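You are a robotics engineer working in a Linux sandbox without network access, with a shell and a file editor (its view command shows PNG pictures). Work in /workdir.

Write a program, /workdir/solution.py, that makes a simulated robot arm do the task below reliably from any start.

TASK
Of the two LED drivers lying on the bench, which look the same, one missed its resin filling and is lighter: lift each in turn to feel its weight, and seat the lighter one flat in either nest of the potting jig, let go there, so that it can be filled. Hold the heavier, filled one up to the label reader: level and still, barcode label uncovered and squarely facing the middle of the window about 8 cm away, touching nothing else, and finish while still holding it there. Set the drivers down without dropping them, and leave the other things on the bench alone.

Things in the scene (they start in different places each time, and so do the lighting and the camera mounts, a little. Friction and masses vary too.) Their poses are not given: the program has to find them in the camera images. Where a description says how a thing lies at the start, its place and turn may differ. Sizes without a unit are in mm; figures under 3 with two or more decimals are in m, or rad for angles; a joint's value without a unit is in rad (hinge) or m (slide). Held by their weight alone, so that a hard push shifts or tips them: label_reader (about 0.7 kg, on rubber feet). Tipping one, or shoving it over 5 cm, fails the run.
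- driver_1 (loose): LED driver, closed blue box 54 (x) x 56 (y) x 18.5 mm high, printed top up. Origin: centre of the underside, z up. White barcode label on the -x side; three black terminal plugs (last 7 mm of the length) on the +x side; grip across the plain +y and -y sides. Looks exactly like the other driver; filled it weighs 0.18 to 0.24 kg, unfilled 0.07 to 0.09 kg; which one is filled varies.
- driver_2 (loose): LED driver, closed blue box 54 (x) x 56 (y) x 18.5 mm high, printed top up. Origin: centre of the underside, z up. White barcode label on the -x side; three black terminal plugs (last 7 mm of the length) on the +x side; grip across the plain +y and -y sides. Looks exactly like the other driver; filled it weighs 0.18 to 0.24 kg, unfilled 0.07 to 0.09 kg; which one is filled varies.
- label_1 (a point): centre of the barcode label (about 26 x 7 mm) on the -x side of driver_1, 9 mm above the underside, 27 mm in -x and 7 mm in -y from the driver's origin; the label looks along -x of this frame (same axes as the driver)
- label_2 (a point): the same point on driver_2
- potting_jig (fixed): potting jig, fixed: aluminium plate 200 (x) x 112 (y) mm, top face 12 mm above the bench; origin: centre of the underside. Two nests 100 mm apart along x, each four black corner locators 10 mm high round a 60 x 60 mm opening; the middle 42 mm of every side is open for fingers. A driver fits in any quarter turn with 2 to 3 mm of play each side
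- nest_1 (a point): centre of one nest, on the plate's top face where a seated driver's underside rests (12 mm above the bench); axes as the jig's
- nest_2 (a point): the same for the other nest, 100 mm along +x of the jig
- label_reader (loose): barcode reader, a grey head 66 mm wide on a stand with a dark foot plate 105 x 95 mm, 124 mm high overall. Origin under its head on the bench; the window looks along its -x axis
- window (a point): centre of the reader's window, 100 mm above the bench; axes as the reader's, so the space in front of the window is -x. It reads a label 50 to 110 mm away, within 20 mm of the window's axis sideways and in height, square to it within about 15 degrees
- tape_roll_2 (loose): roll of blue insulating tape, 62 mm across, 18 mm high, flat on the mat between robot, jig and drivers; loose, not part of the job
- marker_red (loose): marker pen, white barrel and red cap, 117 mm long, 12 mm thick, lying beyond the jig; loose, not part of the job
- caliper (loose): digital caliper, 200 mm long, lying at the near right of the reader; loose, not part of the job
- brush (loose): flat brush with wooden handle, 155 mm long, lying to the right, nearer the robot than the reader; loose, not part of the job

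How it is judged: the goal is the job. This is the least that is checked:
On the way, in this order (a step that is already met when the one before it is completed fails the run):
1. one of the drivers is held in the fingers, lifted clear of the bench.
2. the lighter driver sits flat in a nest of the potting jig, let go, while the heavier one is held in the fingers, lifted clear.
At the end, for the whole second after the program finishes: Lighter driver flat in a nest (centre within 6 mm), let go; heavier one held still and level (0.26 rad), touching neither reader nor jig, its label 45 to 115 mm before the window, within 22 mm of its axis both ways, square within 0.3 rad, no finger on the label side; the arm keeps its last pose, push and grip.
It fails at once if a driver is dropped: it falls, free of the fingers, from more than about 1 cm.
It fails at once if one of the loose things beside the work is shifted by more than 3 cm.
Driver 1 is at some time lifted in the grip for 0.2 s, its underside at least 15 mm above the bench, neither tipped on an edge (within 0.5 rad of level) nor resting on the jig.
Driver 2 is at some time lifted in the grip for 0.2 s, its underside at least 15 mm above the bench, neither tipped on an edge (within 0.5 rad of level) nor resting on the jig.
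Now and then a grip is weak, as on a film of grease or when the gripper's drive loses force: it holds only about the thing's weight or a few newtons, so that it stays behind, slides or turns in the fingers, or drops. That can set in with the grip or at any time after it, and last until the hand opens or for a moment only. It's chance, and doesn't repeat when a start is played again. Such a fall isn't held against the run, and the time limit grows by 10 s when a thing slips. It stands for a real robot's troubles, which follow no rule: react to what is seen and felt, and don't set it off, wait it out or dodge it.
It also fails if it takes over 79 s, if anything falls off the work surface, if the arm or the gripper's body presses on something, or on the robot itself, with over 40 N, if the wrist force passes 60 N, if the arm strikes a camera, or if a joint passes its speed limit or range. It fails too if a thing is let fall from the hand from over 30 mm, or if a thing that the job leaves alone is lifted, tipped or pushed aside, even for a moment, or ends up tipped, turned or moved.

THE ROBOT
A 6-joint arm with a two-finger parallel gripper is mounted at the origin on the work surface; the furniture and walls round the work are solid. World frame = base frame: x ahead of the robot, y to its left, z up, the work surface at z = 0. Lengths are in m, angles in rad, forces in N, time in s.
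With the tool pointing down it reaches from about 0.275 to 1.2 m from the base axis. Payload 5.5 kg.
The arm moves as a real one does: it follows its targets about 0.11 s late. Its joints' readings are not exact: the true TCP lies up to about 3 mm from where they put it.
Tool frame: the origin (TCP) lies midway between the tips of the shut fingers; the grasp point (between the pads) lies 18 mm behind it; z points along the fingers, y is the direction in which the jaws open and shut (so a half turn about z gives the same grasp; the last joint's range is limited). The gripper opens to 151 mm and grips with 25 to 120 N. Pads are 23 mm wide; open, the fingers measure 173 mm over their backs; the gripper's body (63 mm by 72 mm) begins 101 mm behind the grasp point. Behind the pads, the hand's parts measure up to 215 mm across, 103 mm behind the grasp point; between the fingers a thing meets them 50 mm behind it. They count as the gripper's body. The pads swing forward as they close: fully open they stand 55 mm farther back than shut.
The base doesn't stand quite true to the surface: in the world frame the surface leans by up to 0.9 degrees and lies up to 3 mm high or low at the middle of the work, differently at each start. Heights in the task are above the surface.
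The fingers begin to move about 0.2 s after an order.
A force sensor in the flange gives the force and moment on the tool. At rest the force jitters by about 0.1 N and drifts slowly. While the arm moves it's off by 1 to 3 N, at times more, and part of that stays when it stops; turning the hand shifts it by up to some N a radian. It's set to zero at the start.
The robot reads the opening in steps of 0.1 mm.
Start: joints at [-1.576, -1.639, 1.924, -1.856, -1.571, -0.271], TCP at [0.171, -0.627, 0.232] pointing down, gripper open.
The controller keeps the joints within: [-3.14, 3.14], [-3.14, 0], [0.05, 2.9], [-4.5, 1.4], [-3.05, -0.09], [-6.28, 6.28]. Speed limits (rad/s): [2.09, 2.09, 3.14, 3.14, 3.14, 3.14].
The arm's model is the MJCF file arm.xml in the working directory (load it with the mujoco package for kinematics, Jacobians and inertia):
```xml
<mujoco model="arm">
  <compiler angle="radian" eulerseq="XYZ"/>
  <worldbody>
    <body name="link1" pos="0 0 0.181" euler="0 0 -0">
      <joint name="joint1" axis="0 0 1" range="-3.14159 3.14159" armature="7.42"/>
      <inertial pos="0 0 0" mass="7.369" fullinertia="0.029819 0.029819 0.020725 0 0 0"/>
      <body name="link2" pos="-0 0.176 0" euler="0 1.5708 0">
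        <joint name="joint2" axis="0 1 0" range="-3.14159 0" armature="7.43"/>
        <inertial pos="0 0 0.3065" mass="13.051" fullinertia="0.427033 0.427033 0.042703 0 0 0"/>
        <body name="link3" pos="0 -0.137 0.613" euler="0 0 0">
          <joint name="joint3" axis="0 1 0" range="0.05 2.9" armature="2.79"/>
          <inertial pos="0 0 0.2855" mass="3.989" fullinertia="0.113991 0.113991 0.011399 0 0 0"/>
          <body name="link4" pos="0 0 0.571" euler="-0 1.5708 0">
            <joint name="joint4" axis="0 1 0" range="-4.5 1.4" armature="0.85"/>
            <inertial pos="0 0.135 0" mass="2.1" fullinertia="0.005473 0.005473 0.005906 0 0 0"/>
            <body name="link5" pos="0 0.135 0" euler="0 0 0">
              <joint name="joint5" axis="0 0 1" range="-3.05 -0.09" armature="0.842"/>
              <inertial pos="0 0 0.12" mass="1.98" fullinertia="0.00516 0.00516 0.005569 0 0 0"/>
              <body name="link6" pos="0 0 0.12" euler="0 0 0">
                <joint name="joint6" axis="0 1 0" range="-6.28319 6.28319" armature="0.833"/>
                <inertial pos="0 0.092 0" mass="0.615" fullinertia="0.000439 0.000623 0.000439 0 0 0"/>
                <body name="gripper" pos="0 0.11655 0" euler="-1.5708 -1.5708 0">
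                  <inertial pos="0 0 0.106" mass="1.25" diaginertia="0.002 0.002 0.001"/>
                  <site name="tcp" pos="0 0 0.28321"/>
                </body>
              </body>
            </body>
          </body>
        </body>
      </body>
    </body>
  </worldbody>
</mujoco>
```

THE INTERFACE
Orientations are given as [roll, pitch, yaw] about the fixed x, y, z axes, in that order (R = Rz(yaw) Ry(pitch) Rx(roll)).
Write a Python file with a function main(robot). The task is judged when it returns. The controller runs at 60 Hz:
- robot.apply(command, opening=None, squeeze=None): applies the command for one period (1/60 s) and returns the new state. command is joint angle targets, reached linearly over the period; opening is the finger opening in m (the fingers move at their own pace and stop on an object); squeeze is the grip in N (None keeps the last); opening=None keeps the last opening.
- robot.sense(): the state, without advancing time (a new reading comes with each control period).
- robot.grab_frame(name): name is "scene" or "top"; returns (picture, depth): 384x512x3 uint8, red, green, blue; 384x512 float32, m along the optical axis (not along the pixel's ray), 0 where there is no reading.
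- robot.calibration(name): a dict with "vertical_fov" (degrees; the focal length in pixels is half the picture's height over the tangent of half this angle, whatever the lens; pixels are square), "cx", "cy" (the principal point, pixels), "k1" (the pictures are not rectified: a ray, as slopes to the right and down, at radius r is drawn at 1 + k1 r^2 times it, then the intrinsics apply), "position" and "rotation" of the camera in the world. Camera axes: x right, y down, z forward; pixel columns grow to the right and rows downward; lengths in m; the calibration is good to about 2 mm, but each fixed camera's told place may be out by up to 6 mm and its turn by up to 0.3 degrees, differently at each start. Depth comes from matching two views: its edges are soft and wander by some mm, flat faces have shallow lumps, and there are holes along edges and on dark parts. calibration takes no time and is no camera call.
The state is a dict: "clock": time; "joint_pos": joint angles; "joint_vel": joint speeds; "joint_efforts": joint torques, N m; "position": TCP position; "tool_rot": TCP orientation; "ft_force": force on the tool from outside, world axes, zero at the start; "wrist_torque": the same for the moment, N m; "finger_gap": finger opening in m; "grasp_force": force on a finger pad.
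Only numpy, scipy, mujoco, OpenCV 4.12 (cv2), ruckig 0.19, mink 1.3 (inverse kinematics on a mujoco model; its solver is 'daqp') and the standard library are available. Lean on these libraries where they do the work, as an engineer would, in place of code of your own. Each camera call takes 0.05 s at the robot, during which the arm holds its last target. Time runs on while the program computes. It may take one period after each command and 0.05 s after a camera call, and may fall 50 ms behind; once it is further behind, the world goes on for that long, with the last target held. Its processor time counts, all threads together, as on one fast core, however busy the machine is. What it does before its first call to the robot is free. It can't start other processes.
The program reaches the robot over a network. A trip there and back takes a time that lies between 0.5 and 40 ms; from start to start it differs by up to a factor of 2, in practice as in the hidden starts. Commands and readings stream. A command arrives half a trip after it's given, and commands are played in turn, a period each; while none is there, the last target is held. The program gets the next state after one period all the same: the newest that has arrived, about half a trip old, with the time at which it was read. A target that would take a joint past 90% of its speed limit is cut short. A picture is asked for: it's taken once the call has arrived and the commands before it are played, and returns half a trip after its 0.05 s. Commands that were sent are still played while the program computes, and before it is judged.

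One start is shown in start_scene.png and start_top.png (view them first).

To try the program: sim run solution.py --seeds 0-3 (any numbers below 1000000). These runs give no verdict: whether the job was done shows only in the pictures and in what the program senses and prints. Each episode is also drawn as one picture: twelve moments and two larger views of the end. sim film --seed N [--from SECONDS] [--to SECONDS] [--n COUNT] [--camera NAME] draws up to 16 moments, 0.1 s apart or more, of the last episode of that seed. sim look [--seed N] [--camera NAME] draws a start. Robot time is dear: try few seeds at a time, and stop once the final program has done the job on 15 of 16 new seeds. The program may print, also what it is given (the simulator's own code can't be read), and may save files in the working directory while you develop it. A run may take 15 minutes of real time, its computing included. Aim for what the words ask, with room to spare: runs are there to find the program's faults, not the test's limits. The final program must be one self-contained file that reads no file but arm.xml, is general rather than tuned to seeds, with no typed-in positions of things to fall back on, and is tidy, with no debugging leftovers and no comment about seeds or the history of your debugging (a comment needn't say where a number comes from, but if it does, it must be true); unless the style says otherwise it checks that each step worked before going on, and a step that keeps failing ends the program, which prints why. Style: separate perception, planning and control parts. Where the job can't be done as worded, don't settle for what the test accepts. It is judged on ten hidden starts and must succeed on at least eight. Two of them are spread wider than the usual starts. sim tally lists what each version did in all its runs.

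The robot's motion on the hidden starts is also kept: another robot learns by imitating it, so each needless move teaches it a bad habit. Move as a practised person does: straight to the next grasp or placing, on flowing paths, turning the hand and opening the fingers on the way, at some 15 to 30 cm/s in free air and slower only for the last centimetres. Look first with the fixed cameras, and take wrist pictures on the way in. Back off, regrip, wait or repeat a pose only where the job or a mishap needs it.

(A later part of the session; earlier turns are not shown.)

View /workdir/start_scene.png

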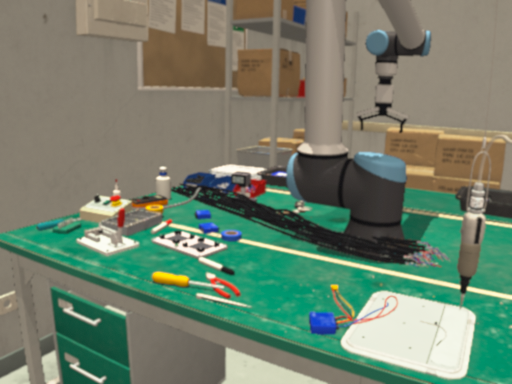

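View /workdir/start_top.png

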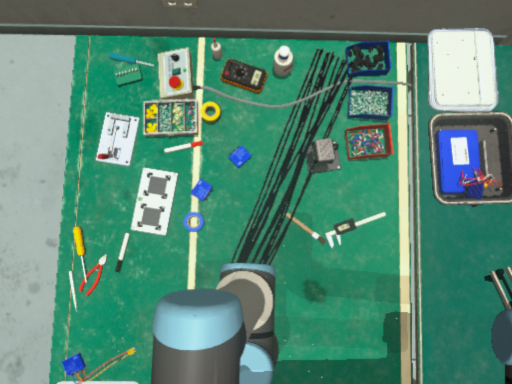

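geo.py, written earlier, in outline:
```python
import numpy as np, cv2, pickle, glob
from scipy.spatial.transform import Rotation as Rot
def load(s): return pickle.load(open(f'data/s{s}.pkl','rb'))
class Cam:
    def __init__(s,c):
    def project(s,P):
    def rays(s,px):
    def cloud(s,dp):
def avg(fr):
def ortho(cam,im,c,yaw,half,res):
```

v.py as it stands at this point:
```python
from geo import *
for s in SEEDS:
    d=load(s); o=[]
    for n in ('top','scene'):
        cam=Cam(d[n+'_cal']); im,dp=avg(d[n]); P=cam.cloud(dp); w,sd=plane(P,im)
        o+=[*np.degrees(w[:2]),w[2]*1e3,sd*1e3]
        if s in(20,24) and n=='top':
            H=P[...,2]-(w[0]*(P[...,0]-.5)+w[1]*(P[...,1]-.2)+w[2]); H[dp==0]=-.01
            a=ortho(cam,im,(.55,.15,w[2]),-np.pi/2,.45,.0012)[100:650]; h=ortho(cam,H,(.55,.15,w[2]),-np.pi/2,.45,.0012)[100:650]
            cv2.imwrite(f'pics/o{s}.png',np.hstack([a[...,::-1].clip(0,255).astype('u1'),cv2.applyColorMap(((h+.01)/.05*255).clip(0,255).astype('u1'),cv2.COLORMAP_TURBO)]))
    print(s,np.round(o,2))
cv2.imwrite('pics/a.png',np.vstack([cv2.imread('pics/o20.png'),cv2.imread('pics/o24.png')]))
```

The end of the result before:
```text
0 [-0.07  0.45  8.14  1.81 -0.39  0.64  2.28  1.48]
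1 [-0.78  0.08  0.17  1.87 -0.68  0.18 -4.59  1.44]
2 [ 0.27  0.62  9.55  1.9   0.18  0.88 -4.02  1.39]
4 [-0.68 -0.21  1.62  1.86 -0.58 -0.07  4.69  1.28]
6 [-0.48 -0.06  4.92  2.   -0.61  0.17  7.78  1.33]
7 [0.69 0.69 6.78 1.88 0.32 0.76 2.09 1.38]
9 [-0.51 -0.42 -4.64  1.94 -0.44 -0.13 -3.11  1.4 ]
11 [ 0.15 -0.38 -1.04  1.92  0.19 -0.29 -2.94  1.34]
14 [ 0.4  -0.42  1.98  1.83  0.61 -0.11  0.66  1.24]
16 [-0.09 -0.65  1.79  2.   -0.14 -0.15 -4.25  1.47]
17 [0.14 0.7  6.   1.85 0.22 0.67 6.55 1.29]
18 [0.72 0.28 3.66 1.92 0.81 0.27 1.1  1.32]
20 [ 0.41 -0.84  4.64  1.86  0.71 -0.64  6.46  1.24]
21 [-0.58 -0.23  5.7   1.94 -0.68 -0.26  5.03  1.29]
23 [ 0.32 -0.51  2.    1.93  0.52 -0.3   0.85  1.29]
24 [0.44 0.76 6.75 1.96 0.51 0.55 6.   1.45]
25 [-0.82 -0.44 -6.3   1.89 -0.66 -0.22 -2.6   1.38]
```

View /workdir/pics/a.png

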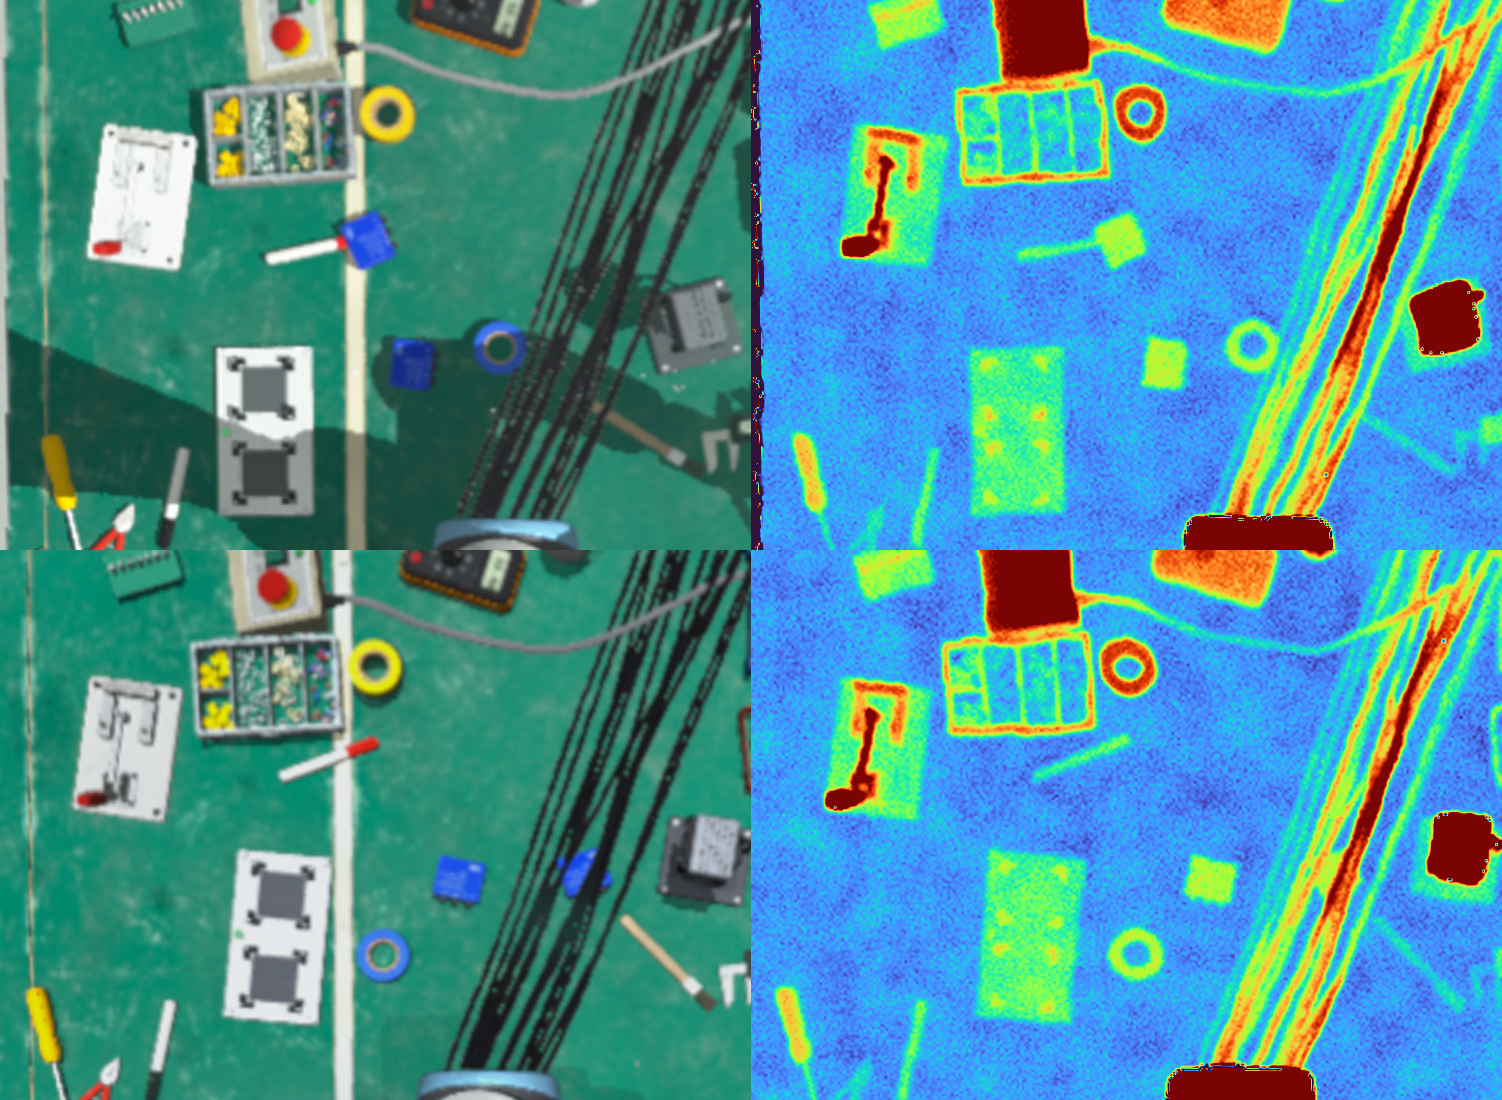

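```bash
cd /workdir; ls data; cat > v.py <<'E'
from geo import *
T=[];S=[]
for s in SEEDS:
    d=load(s); cam=Cam(d['top_cal']); im,dp=avg(d['top']); P=cam.cloud(dp); w,sd=plane(P,im)
    c2=Cam(d['scene_cal']); im2,_=avg(d['scene'])
    H=P[...,2]-(w[0]*(P[...,0]-.5)+w[1]*(P[...,1]-.2)+w[2])
    m=((im[...,2]>2.2*im[...,1])&(im[...,2]>2*im[...,0])&(im[...,2]>70)).astype('u1')
    m=cv2.morphologyEx(m,cv2.MORPH_CLOSE,np.ones((3,3)))
    n,l,st,ce=cv2.connectedComponentsWithStats(m)
    for i in range(1,n):
        k=(l==i)&(dp>0)
        if not 100<st[i,4]<500: continue
        c=P[k].mean(0)
        if not(.25<c[0]<.8 and -.2<c[1]<.5) or m[int(ce[i,1]),int(ce[i,0])]==0: continue
        print(s,c.round(3),st[i,4],np.median(H[k]).round(4),np.median(im[k],0))
        a=ortho(cam,im,c,-np.pi/2,.05,.0006)[...,::-1].clip(0,255).astype('u1').copy()
        cv2.putText(a,str(s),(2,14),0,.5,(255,255,255)); T.append(a)
        u=c2.project(c); S.append(cv2.resize(cv2.getRectSubPix(im2,(40,28),tuple(u+[0,3])),(167,117),interpolation=cv2.INTER_CUBIC)[...,::-1].clip(0,255).astype('u1'))
T=[np.vstack(x) for x in zip(T,S)]
while len(T)%9: T.append(T[0]*0)
cv2.imwrite('pics/a.png',np.vstack([np.hstack(T[i:i+9]) for i in range(0,len(T),9)]))
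E
python v.py
```

View /workdir/pics/a.png

```text
s0.pkl
s1.pkl
s11.pkl
s14.pkl
s16.pkl
s17.pkl
s18.pkl
s2.pkl
s20.pkl
s21.pkl
s23.pkl
s24.pkl
s25.pkl
s4.pkl
s6.pkl
s7.pkl
s9.pkl
0 [ 0.554 -0.003  0.021] 244 0.0158 [ 42.125  86.875 234.   ]
0 [0.539 0.187 0.025] 236 0.017 [ 41.5    89.125 236.5  ]
1 [0.642 0.008 0.014] 229 0.0168 [ 38.75  85.5  226.  ]
1 [0.584 0.112 0.015] 244 0.0168 [ 41.     83.375 225.25 ]
2 [ 0.675 -0.005  0.023] 222 0.0156 [ 38.25  83.   226.75]
2 [0.586 0.14  0.024] 221 0.0151 [ 41.25  84.   230.25]
4 [0.587 0.032 0.017] 225 0.0163 [ 39.25  88.75 240.25]
4 [0.459 0.052 0.018] 243 0.016 [ 39.75  90.75 242.75]
6 [ 0.691 -0.002  0.02 ] 193 0.0165 [ 41.5   87.75 233.5 ]
6 [0.485 0.16  0.022] 179 0.0168 [ 45.5   89.5  234.25]
7 [0.599 0.143 0.023] 253 0.016 [ 36.25  84.   235.75]
7 [0.455 0.171 0.022] 249 0.0163 [ 40.  87. 238.]
9 [ 0.588 -0.075  0.013] 216 0.0167 [ 39.5  89.5 243. ]
9 [0.552 0.06  0.012] 215 0.0165 [ 39.5   92.75 244.  ]
11 [0.677 0.012 0.016] 241 0.0156 [ 37.75  81.75 227.5 ]
11 [ 0.513 -0.015  0.016] 240 0.0163 [ 37.875  81.125 228.   ]
14 [0.555 0.046 0.019] 244 0.0157 [ 40.5    83.125 227.625]
14 [ 0.431 -0.006  0.02 ] 249 0.0167 [ 42.25  79.5  230.75]
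16 [0.651 0.107 0.016] 222 0.0149 [ 36.625  86.875 236.75 ]
16 [0.531 0.136 0.018] 242 0.0158 [ 37.75  87.75 238.  ]
17 [0.595 0.113 0.021] 207 0.0157 [ 46.25  87.25 219.  ]
17 [0.471 0.084 0.02 ] 216 0.0161 [ 43.875  86.875 220.75 ]
18 [ 0.609 -0.047  0.019] 220 0.0154 [ 42.5   85.75 229.5 ]
18 [ 0.442 -0.009  0.018] 205 0.0164 [ 41.25  85.5  233.5 ]
20 [0.588 0.157 0.02 ] 232 0.0145 [ 48.75  87.5  229.5 ]
20 [0.441 0.104 0.021] 236 0.0155 [ 28.625  53.5   134.   ]
21 [ 0.636 -0.01   0.021] 211 0.0167 [ 41.5   89.75 233.  ]
21 [ 0.491 -0.042  0.024] 182 0.0171 [ 39.625  83.    233.5  ]
23 [0.676 0.063 0.02 ] 233 0.0162 [ 37.25  77.5  215.5 ]
23 [0.549 0.125 0.02 ] 234 0.0173 [ 33.125  70.125 185.75 ]
24 [ 0.493 -0.088  0.022] 107 0.018 [ 37.75  82.75 230.25]
25 [0.602 0.119 0.01 ] 214 0.0173 [ 50.5  91.  226.5]
25 [ 0.554 -0.044  0.011] 220 0.017 [ 39.75  85.   224.25]
```

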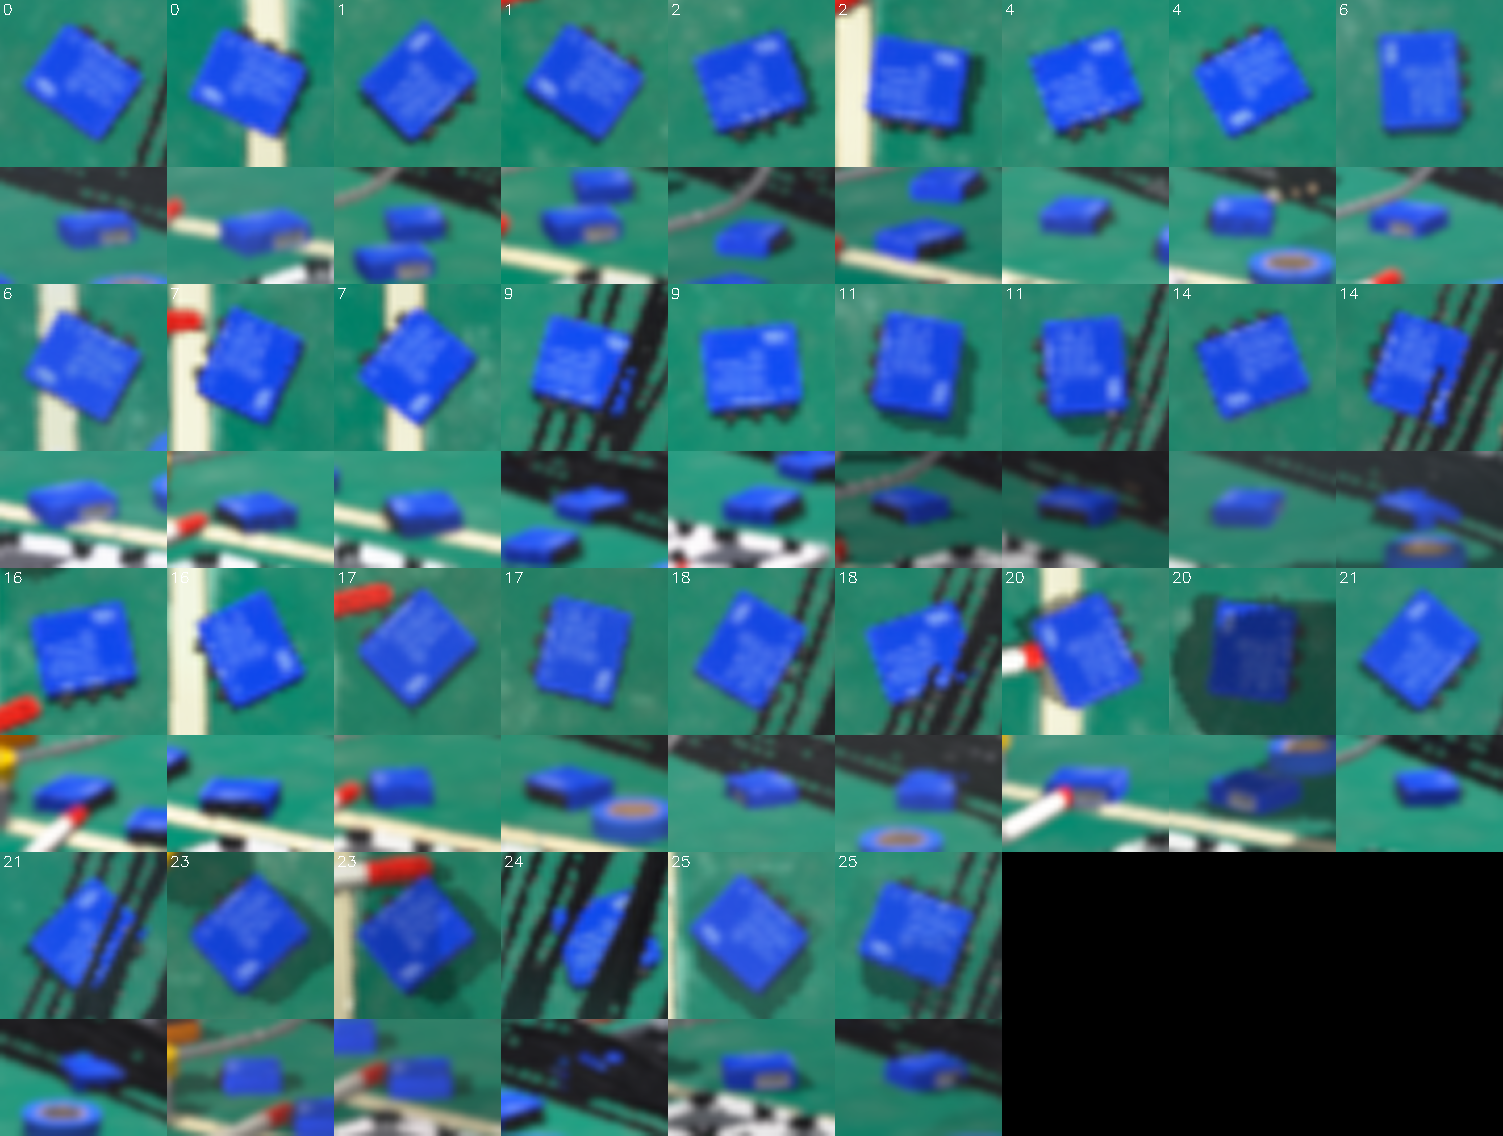

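```bash
cd /workdir; cat > v.py <<'E'
from geo import *
T=[];J=[]
for s in SEEDS:
    d=load(s); cam=Cam(d['top_cal']); im,dp=avg(d['top']); P=cam.cloud(dp); w,sd=plane(P,im)
    c2=Cam(d['scene_cal']); im2,_=avg(d['scene'])
    H=P[...,2]-(w[0]*(P[...,0]-.5)+w[1]*(P[...,1]-.2)+w[2]); H[dp==0]=0
    m=(H>.105)&(H<.14)&(P[...,0]>.3)&(P[...,0]<.72)&(P[...,1]<0)&(P[...,1]>-.45)
    c=np.median(P[m],0); print(s,c.round(3),m.sum(),np.median(H[m]))
    a=ortho(cam,im,c,-np.pi/2,.09,.00073)[...,::-1].clip(0,255).astype('u1').copy()
    h=cv2.applyColorMap((ortho(cam,H,c,-np.pi/2,.09,.00073)/.135*255).clip(0,255).astype('u1'),cv2.COLORMAP_TURBO)
    cv2.putText(a,str(s),(2,14),0,.5,(255,255,255))
    u=c2.project(c); b=cv2.resize(cv2.getRectSubPix(im2,(50,50),tuple(u+[0,15])),a.shape[:2],interpolation=cv2.INTER_CUBIC)[...,::-1].clip(0,255).astype('u1')
    T.append(np.vstack([a,h,b]))
    if s in (0,4,9,25,20,23):
        a=ortho(cam,im,(.48,.27,w[2]+.012),-np.pi/2,.17,.00068)[...,::-1].clip(0,255).astype('u1')
        u=c2.project(np.array((.48,.27,.01))); b=cv2.resize(cv2.getRectSubPix(im2,(125,50),tuple(u)),(a.shape[1],200),interpolation=cv2.INTER_CUBIC)[...,::-1].clip(0,255).astype('u1')
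        J.append(np.vstack([a,b]))
cv2.imwrite('pics/a.png',np.vstack([np.hstack(T[i:i+6]) for i in (0,10)]))
cv2.imwrite('pics/b.png',np.vstack([np.hstack(J[i:i+3]) for i in (0,3)]))
E
python v.py
```

View /workdir/pics/a.png

View /workdir/pics/b.png

```text
0 [ 0.503 -0.307  0.124] 412 0.1198962592034154
1 [ 0.564 -0.114  0.118] 385 0.11907001103404928
2 [ 0.542 -0.159  0.125] 385 0.11957719258070508
4 [ 0.55  -0.109  0.122] 397 0.11940663355090123
6 [ 0.521 -0.138  0.125] 383 0.11962871409703861
7 [ 0.577 -0.185  0.122] 411 0.11918750427399641
9 [ 0.596 -0.197  0.117] 365 0.11925513662349956
11 [ 0.476 -0.179  0.12 ] 383 0.11891865288466606
14 [ 0.466 -0.162  0.123] 413 0.11900679756911328
16 [ 0.516 -0.182  0.126] 381 0.11975489383710182
17 [ 0.443 -0.217  0.121] 387 0.12022531757013984
18 [ 0.459 -0.161  0.121] 385 0.11975137692347382
20 [ 0.483 -0.214  0.13 ] 390 0.1191030582521864
21 [ 0.525 -0.211  0.127] 368 0.11958067959322562
23 [ 0.589 -0.189  0.124] 384 0.11815350134942643
24 [ 0.506 -0.234  0.12 ] 393 0.11875710934970114
25 [ 0.481 -0.155  0.116] 383 0.11978130182767364
```

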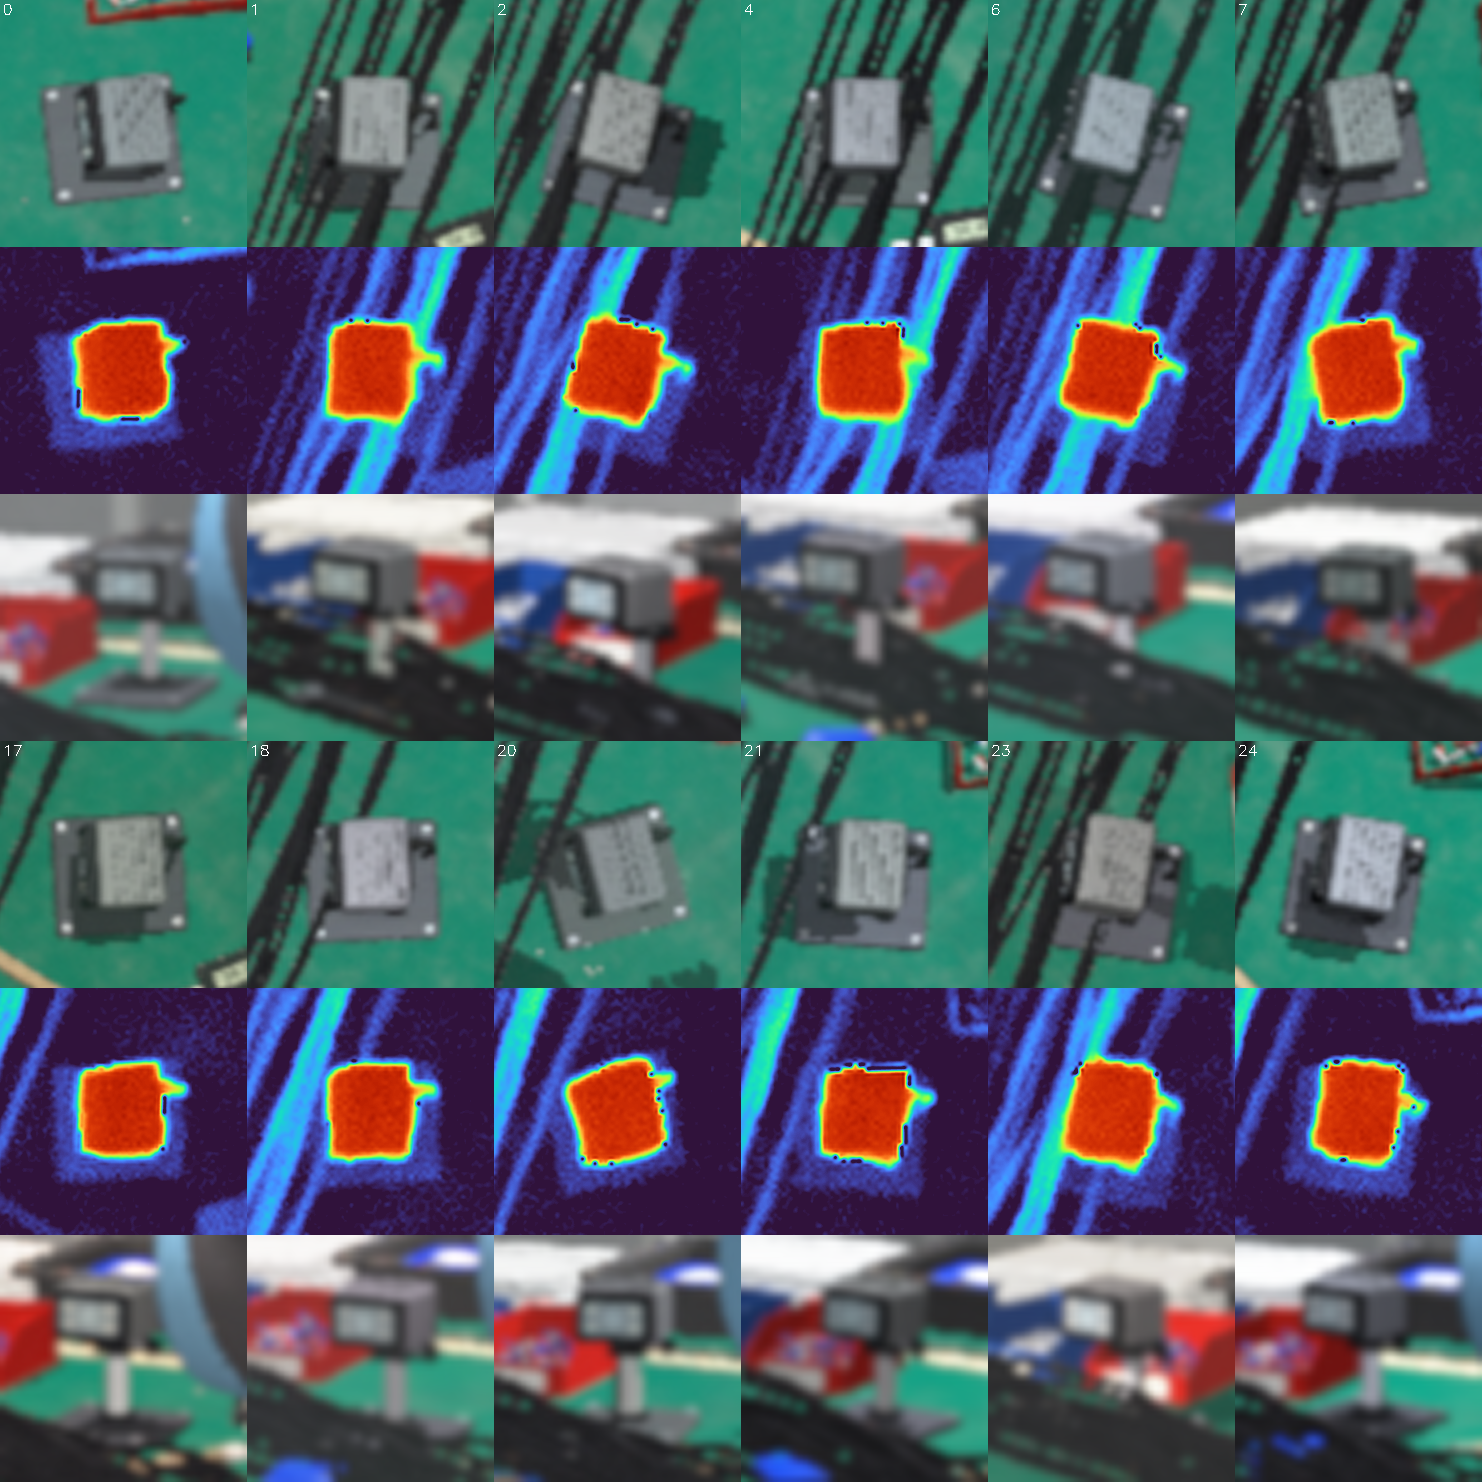

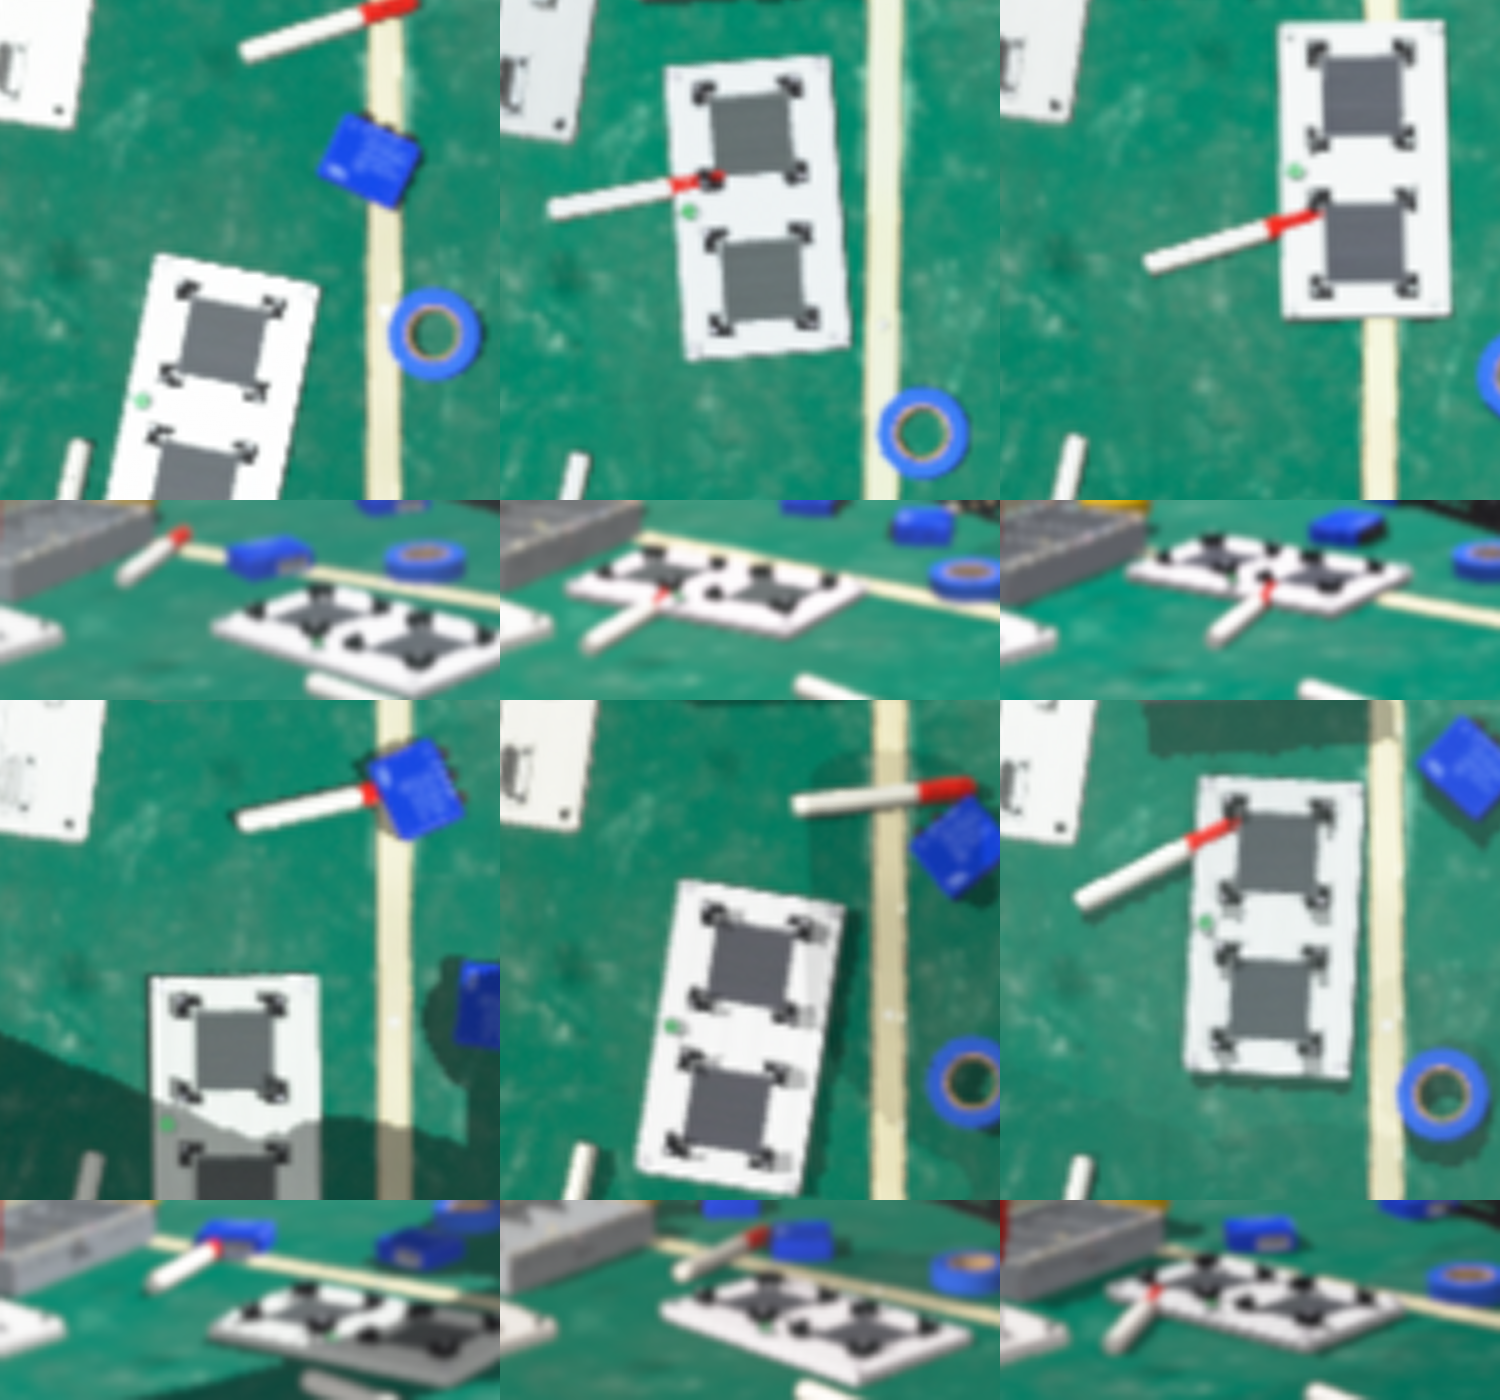

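```bash
cd /workdir; mkdir -p src; cat > src/0head.py <<'E'
"""Weigh two LED drivers, seat the lighter in the potting jig and show the heavier to the label reader.

Parts: perception (pictures to poses), planning (poses to hand paths), control (paths to joint
targets, grip and touch), and the job that ties them together.
A pose is an array [x, y, z, yaw]. The hand always points down; its yaw is that of the tool's x axis.
"""
from collections import deque
from dataclasses import dataclass

import cv2
import mujoco
import numpy as np
from ruckig import InputParameter, Ruckig, Trajectory
from scipy.spatial.transform import Rotation

cv2.setNumThreads(1)

# Driver, in its own frame. The blue body ends where the plugs begin.
DRIVER_HALF_X, DRIVER_HALF_Y, DRIVER_HEIGHT = 0.027, 0.028, 0.0185
BODY_HALF_X, BODY_CENTRE_X = 0.0235, -0.0035
LABEL = np.array([-0.027, -0.007, 0.009])
# Jig.
JIG_HALF_X, JIG_HALF_Y, JIG_HEIGHT = 0.100, 0.056, 0.012
NEST_X, NEST_PAD_HALF, LOCATOR_HEIGHT = (-0.05, 0.05), 0.027, 0.010
# Reader, about the middle of its head.
HEAD_HALF_X, HEAD_HALF_Y, HEAD_TOP = 0.024, 0.033, 0.122
WINDOW = np.array([-0.030, 0.0, 0.100])


class Failure(Exception):
    """A step of the job cannot be completed."""


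def wrap(angle, period=2 * np.pi):
    return (angle + period / 2) % period - period / 2


def turn(yaw):
    c, s = np.cos(yaw), np.sin(yaw)
    return np.array([[c, -s], [s, c]])


def to_world(pose, xy):
    """World points of the points xy on the level plane through the pose."""
    flat = np.asarray(xy) @ turn(pose[3]).T + pose[:2]
    return np.concatenate([flat, np.full_like(flat[..., :1], pose[2])], -1)


def to_local(pose, points):
    return (np.asarray(points)[..., :2] - pose[:2]) @ turn(pose[3])


def shifted(pose, x=0.0, y=0.0, z=0.0, yaw=0.0):
    """The pose moved along its own axes, then turned."""
    return pose + np.r_[turn(pose[3]) @ [x, y], z, yaw]


def grid(half_x, half_y, step):
    xs, ys = (np.linspace(-h, h, round(2 * h / step) + 1) for h in (half_x, half_y))
    return np.stack(np.meshgrid(xs, ys, indexing="ij"), -1)


def box_distance(xy, half_x, half_y, centre_x=0.0):
    """How far points lie outside a rectangle's sides; negative inside."""
    return np.maximum(abs(xy[..., 0] - centre_x) - half_x, abs(xy[..., 1]) - half_y)


E
cat > src/1perc.py <<'E'
# ---------------------------------------------------------------- perception

class Camera:
    def __init__(self, robot, name):
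        cal = robot.calibration(name)
        self.robot, self.name = robot, name
        self.focal = 192 / np.tan(np.radians(cal["vertical_fov"]) / 2)
        self.centre, self.k1 = np.array([cal["cx"], cal["cy"]]), cal["k1"]
        self.position = np.array(cal["position"])
        self.rotation = Rotation.from_euler("xyz", cal["rotation"]).as_matrix()
        u, v = np.meshgrid((np.arange(512) - cal["cx"]) / self.focal, (np.arange(384) - cal["cy"]) / self.focal)
        radius2, scale = u * u + v * v, 1.0
        for _ in range(4):
            scale = 1 + self.k1 * radius2 / scale ** 2
        self.rays = np.dstack([u / scale, v / scale, np.ones_like(u)]) @ self.rotation.T

    def project(self, points):
        local = (points - self.position) @ self.rotation
        slope = local[..., :2] / local[..., 2:]
        return self.centre + self.focal * slope * (1 + self.k1 * (slope ** 2).sum(-1, keepdims=True))

    def sample(self, picture, points):
        """The picture's values where a 2-D array of world points is drawn."""
        pixels = self.project(points).astype(np.float32)
        return cv2.remap(np.asarray(picture, np.float32), pixels, None, cv2.INTER_CUBIC)

    def look(self, count):
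        """Average a few frames."""
        colours, depths = zip(*(self.robot.grab_frame(self.name) for _ in range(count)))
        readings = np.count_nonzero(depths, axis=0)
        depth = np.sum(depths, 0) / np.maximum(readings, 1)
        return View(self, np.mean(colours, 0, dtype=np.float32),
                    self.position + self.rays * depth[..., None], readings > 0)


class View:
    """A picture with its world points, split into the shares of driver blue, mat green and white."""
    UNMIX = np.linalg.inv([[30, 80, 235], [25, 135, 102], [240, 240, 240]]).astype(np.float32)

    def __init__(self, camera, colour, points, valid):
        self.camera, self.colour, self.points = camera, colour, points
        self.blue, self.green, self.white = cv2.split(colour @ self.UNMIX)
        x, y = points[..., 0], points[..., 1]
        self.in_reach = valid & (x > 0.2) & (np.hypot(x, y) < 1.0)


class Bench:
    """The work surface's plane as one camera sees it."""

    def __init__(self, view):
        mat = view.in_reach & (view.green > 0.3) & (abs(view.points[..., 2]) < 0.04)
        points = view.points[mat][::7]
        if len(points) < 100:
            raise Failure("the bench is not in view")
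        terms = np.c_[points[:, :2], np.ones(len(points))]
        keep = np.ones(len(points), bool)
        for _ in range(4):
            plane = np.linalg.lstsq(terms[keep], points[keep, 2], rcond=None)[0]
            miss = points[:, 2] - terms @ plane
            keep = abs(miss) < 2.5 * miss[keep].std()
        self.slope, self.level = plane[:2], plane[2]

    def z(self, points):
        return points[..., :2] @ self.slope + self.level

    def height(self, points):
        return points[..., 2] - self.z(points)

    def pose(self, point, height, yaw=0.0):
        return np.array([point[0], point[1], self.z(point) + height, yaw])


def blobs(mask, least, most):
    count, labels, stats, _ = cv2.connectedComponentsWithStats(mask.astype(np.uint8))
    return [labels == i for i in range(1, count) if least <= stats[i, cv2.CC_STAT_AREA] <= most]


def match(camera, pictures, templates, pose, yaws, reach, step):
    """Best (score, pose) of weight templates laid over pictures, within reach of a pose."""
    half_x, half_y = ((n - 1) / 2 * step for n in templates[0].shape)
    area, shifts = grid(half_x + reach, half_y + reach, step), grid(reach, reach, step)
    best = -np.inf, pose
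    for yaw in yaws:
        frame = shifted(pose, yaw=yaw)
        points = to_world(frame, area)
        scores = sum(cv2.matchTemplate(camera.sample(picture, points), template.astype(np.float32), cv2.TM_CCORR)
                     for picture, template in zip(pictures, templates))
        peak = np.unravel_index(scores.argmax(), scores.shape)
        if scores[peak] > best[0]:
            best = scores[peak], shifted(frame, *shifts[peak])
    return best


def outline(half_x, half_y, centre_x=0.0, corner=0.005):
    """Rows [x, y, outward normal] along a rectangle's sides, leaving out the corners."""
    rows = []
    for side in (-1, 1):
        rows += [(centre_x + side * half_x, y, side, 0) for _, y in grid(0, half_y - corner, 0.002)[0]]
        rows += [(centre_x + x, side * half_y, 0, side) for _, x in grid(0, half_x - corner, 0.002)[0]]
    return np.array(rows)


def fit_edges(camera, picture, pose, edges):
    """Refine a pose so that the picture falls off most steeply across the edges."""
    spots, normals = edges[:, :2], edges[:, 2:]
    lever = np.c_[normals, spots[:, 0] * normals[:, 1] - spots[:, 1] * normals[:, 0]]
    for reach in (0.007, 0.005, 0.005, 0.005):
        offsets = np.linspace(-reach, reach, 21)
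        profiles = camera.sample(picture, to_world(pose, spots[:, None] + offsets[:, None] * normals[:, None]))
        fall = np.maximum(profiles[:, :-2] - profiles[:, 2:], 1e-6) ** 3
        miss = fall @ offsets[1:-1] / fall.sum(1)
        strength = np.cbrt(fall.max(1))
        weight = np.minimum(strength / np.percentile(strength, 70), 1) / np.hypot(1, miss / 0.002)
        x, y, yaw = np.linalg.lstsq(lever * weight[:, None], miss * weight, rcond=None)[0]
        pose = shifted(pose, x, y, yaw=yaw)
    return pose


def find_jig(view, bench):
    """Pose of the middle of the jig's top face."""
    height = bench.height(view.points)
    red = view.colour[..., 0].copy()
    plates = view.in_reach & (height > 0.005) & (height < 0.03) & (red > 0.8 * view.colour.max(-1)) & (red > 50)
    plates = cv2.morphologyEx(plates.astype(np.uint8), cv2.MORPH_CLOSE, np.ones((5, 5)))
    plates = cv2.morphologyEx(plates, cv2.MORPH_OPEN, np.ones((11, 11)))
    step = 0.005
    cells = grid(JIG_HALF_X + 0.01, JIG_HALF_Y + 0.009, step)
    plate = box_distance(cells, JIG_HALF_X, JIG_HALF_Y) < 0
    pads = np.any([box_distance(cells, NEST_PAD_HALF, NEST_PAD_HALF, x) < 0 for x in NEST_X], 0)
    metal = plate & ~pads
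    template = metal / metal.sum() - 0.8 * pads / pads.sum() - 0.2 * ~plate / (~plate).sum()
    brightness = np.log(red + 20)
    found = []
    for blob in blobs(plates, 1200, 4500):
        centre, (a, b), degrees = cv2.minAreaRect(view.points[blob & view.in_reach][:, :2].astype(np.float32))
        guess = bench.pose(np.array(centre), JIG_HEIGHT, np.radians(degrees + 90 * (a < b)))
        found.append(match(view.camera, [brightness], [template], guess, np.linspace(-0.2, 0.2, 11), 0.03, step))
    score, pose = max(found, key=lambda f: f[0], default=(0, None))
    DBG('jig', [round(float(f[0]), 2) for f in found])
    if score < 0.4:
        raise Failure("the potting jig is not in view")
    edges = [outline(JIG_HALF_X, JIG_HALF_Y)] + [outline(NEST_PAD_HALF, NEST_PAD_HALF, x, 0.012) for x in NEST_X]
    return fit_edges(view.camera, red, pose, np.vstack(edges))


def find_reader(view, bench):
    """Pose on the bench under the middle of the reader's head."""
    height = np.where(view.in_reach, bench.height(view.points), 0).astype(np.float32)
    level = (abs(height - HEAD_TOP) < 0.014).astype(np.float32)
    grey = view.colour.min(-1)
    step = 0.002
    cells = grid(HEAD_HALF_X + 0.016, HEAD_HALF_Y + 0.017, step)
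    distance = box_distance(cells, HEAD_HALF_X, HEAD_HALF_Y)
    inside, around = distance < 0, distance > 0.008
    rim, sides = inside & (distance > -0.006), ~inside & (distance < 0.005)
    templates = [inside / inside.sum() - around / around.sum(), rim / rim.sum() - sides / sides.sum()]
    found = []
    for blob in blobs(level, 200, 700):
        guess = bench.pose(np.median(view.points[blob], 0), HEAD_TOP)
        found.append(match(view.camera, [level, grey / np.median(grey[blob])], templates, guess,
                           np.arange(0, np.pi, 0.08), 0.01, step))
    score, pose = max(found, key=lambda f: f[0], default=(0, None))
    if score < 0.8:
        raise Failure("the label reader is not in view")
    pose = fit_edges(view.camera, grey, pose, outline(HEAD_HALF_X, HEAD_HALF_Y))
    # The cable leaves the head on the side opposite the window.
    x, y = to_local(pose, view.points[(height > 0.055) & (height < HEAD_TOP)]).T
    cable = x[(abs(y) < 0.025) & (abs(x) > HEAD_HALF_X + 0.014) & (abs(x) < HEAD_HALF_X + 0.045)]
    DBG('reader', [round(float(f[0]), 2) for f in found], (cable > 0).sum(), (cable < 0).sum())
    return bench.pose(pose, 0.0, wrap(pose[3] + np.pi * (cable.sum() < 0)))


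def find_driver_bodies(view, bench):
    """Poses of the top faces of the blue bodies in view, best first, with yaw up to a quarter turn."""
    red, green, blue = cv2.split(view.colour)
    bluish = (blue > 1.6 * green) & (blue > 1.6 * red) & (blue > 60)
    patches = cv2.morphologyEx((bluish & view.in_reach).astype(np.uint8), cv2.MORPH_CLOSE, np.ones((5, 5)))
    return patches, bluish
E
cat > t1.py <<'E'
import time
from geo import SEEDS,load,ortho
exec(open('src/0head.py').read()+open('src/1perc.py').read())
def DBG(*a): print(' ',*a,end='')
class Fake:
    def __init__(s,d): s.d=d; s.i=0
    def calibration(s,n): return s.d[n+'_cal']
    def grab_frame(s,n): s.i+=1; return s.d[n][s.i%4]
J=[];R=[];S=[]
for s in SEEDS:
    r=Fake(load(s)); t=time.time(); cam=Camera(r,'top'); v=cam.look(3); b=Bench(v); t1=time.time()
    j=find_jig(v,b); t2=time.time(); rd=find_reader(v,b); t3=time.time()
    print(s,j.round(3),rd.round(3),np.round([t1-t,t2-t1,t3-t2],2))
    J.append(ortho(cam,v.colour,j,j[3],.125,.0005)); R.append(ortho(cam,v.colour,rd+[0,0,HEAD_TOP,0],rd[3],.0625,.0005))
    c2=Camera(r,'scene'); v2=c2.look(1)
    g=grid(.0625,.0625,.0005)[:250,:250]; w=shifted(rd,*WINDOW); P=to_world(w,np.stack([0*g[...,0],-g[...,1]],-1)); P[...,2]-=g[...,0]
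    S.append(c2.sample(v2.colour,P))
R.append(np.mean(R,0))
top=np.hstack([np.mean(J,0),cv2.resize(R[-1],(500,500)),cv2.resize(np.mean(S,0),(500,500))])
top[250,::4]=255;top[::4,250::500]=255
cv2.imwrite('pics/a.png',np.vstack([top]+[np.hstack(R[i:i+6]) for i in (0,6,12)])[...,::-1].clip(0,255).astype('u1'))
E
python t1.py
```

View /workdir/pics/a.png

```text
  jig [0.18, 0.71]  reader [1.23] 0 50 [0.368 0.298 0.021 2.943] [ 0.505 -0.315  0.004 -1.455] [0.02 0.03 0.05]
  jig [0.19, 0.58]  reader [1.39] 0 111 [0.399 0.251 0.014 0.172] [ 0.565 -0.117 -0.002 -1.62 ] [0.03 0.02 0.05]
  jig [0.21, 0.19, 0.69]  reader [1.41] 0 32 [0.416 0.286 0.022 2.976] [ 0.542 -0.161  0.005 -1.82 ] [0.02 0.03 0.05]
  jig [0.2, 0.71]  reader [1.39] 0 104 [0.509 0.265 0.013 0.076] [ 0.551 -0.11   0.002 -1.586] [0.01 0.03 0.05]
  jig [0.18, 0.66]  reader [1.4] 0 76 [0.386 0.286 0.018 0.114] [ 0.521 -0.139  0.005 -1.813] [0.01 0.02 0.05]
  jig [0.19, 0.77]  reader [1.32] 0 97 [0.463 0.309 0.02  3.035] [ 0.579 -0.189  0.003 -1.399] [0.01 0.02 0.05]
  jig [0.19, 0.69]  reader [1.38] 0 29 [0.535 0.192 0.007 0.018] [ 0.597 -0.202 -0.003 -1.634] [0.01 0.02 0.05]
  jig [0.18, 0.69]  reader [1.34] 0 711 [0.465 0.158 0.011 2.975] [ 4.75e-01 -1.84e-01  1.00e-03 -1.79e+00] [0.01 0.03 0.05]
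  jig [0.2, 0.65]  reader [1.36] 0 914 [0.441 0.261 0.013 3.129] [ 0.465 -0.165  0.004 -1.571] [0.01 0.02 0.05]
  jig [0.2, 0.75]  reader [1.36] 0 616 [0.382 0.272 0.013 3.078] [ 0.518 -0.186  0.006 -1.38 ] [0.01 0.02 0.05]
  jig [0.16, 0.7]  reader [1.25] 0 917 [0.453 0.278 0.019 3.087] [ 0.445 -0.223  0.    -1.519] [0.01 0.02 0.05]
  jig [0.17, 0.72]  reader [1.31] 0 718 [0.451 0.305 0.016 2.976] [ 4.600e-01 -1.650e-01  1.000e-03 -1.523e+00] [0.01 0.02 0.05]
  jig [0.18, 0.68]  reader [1.2] 0 720 [0.362 0.28  0.014 0.011] [ 0.484 -0.219  0.01  -1.299] [0.01 0.02 0.05]
  jig [0.15, 0.57]  reader [1.3] 0 521 [0.459 0.23  0.018 3.011] [ 0.525 -0.216  0.007 -1.635] [0.01 0.02 0.05]
  jig [0.24, 0.18, 0.76]  reader [1.4] 0 323 [0.42  0.278 0.013 2.984] [ 0.59  -0.192  0.006 -1.733] [0.01 0.03 0.05]
  jig [0.19, 0.68]  reader [1.39] 0 724 [0.414 0.264 0.019 3.055] [ 0.506 -0.24   0.    -1.734] [0.01 0.02 0.05]
  jig [0.21, 0.15, 0.6]  reader [1.33] 0 1025 [0.496 0.254 0.005 3.091] [ 0.482 -0.158 -0.004 -1.412] [0.01 0.03 0.05]
```

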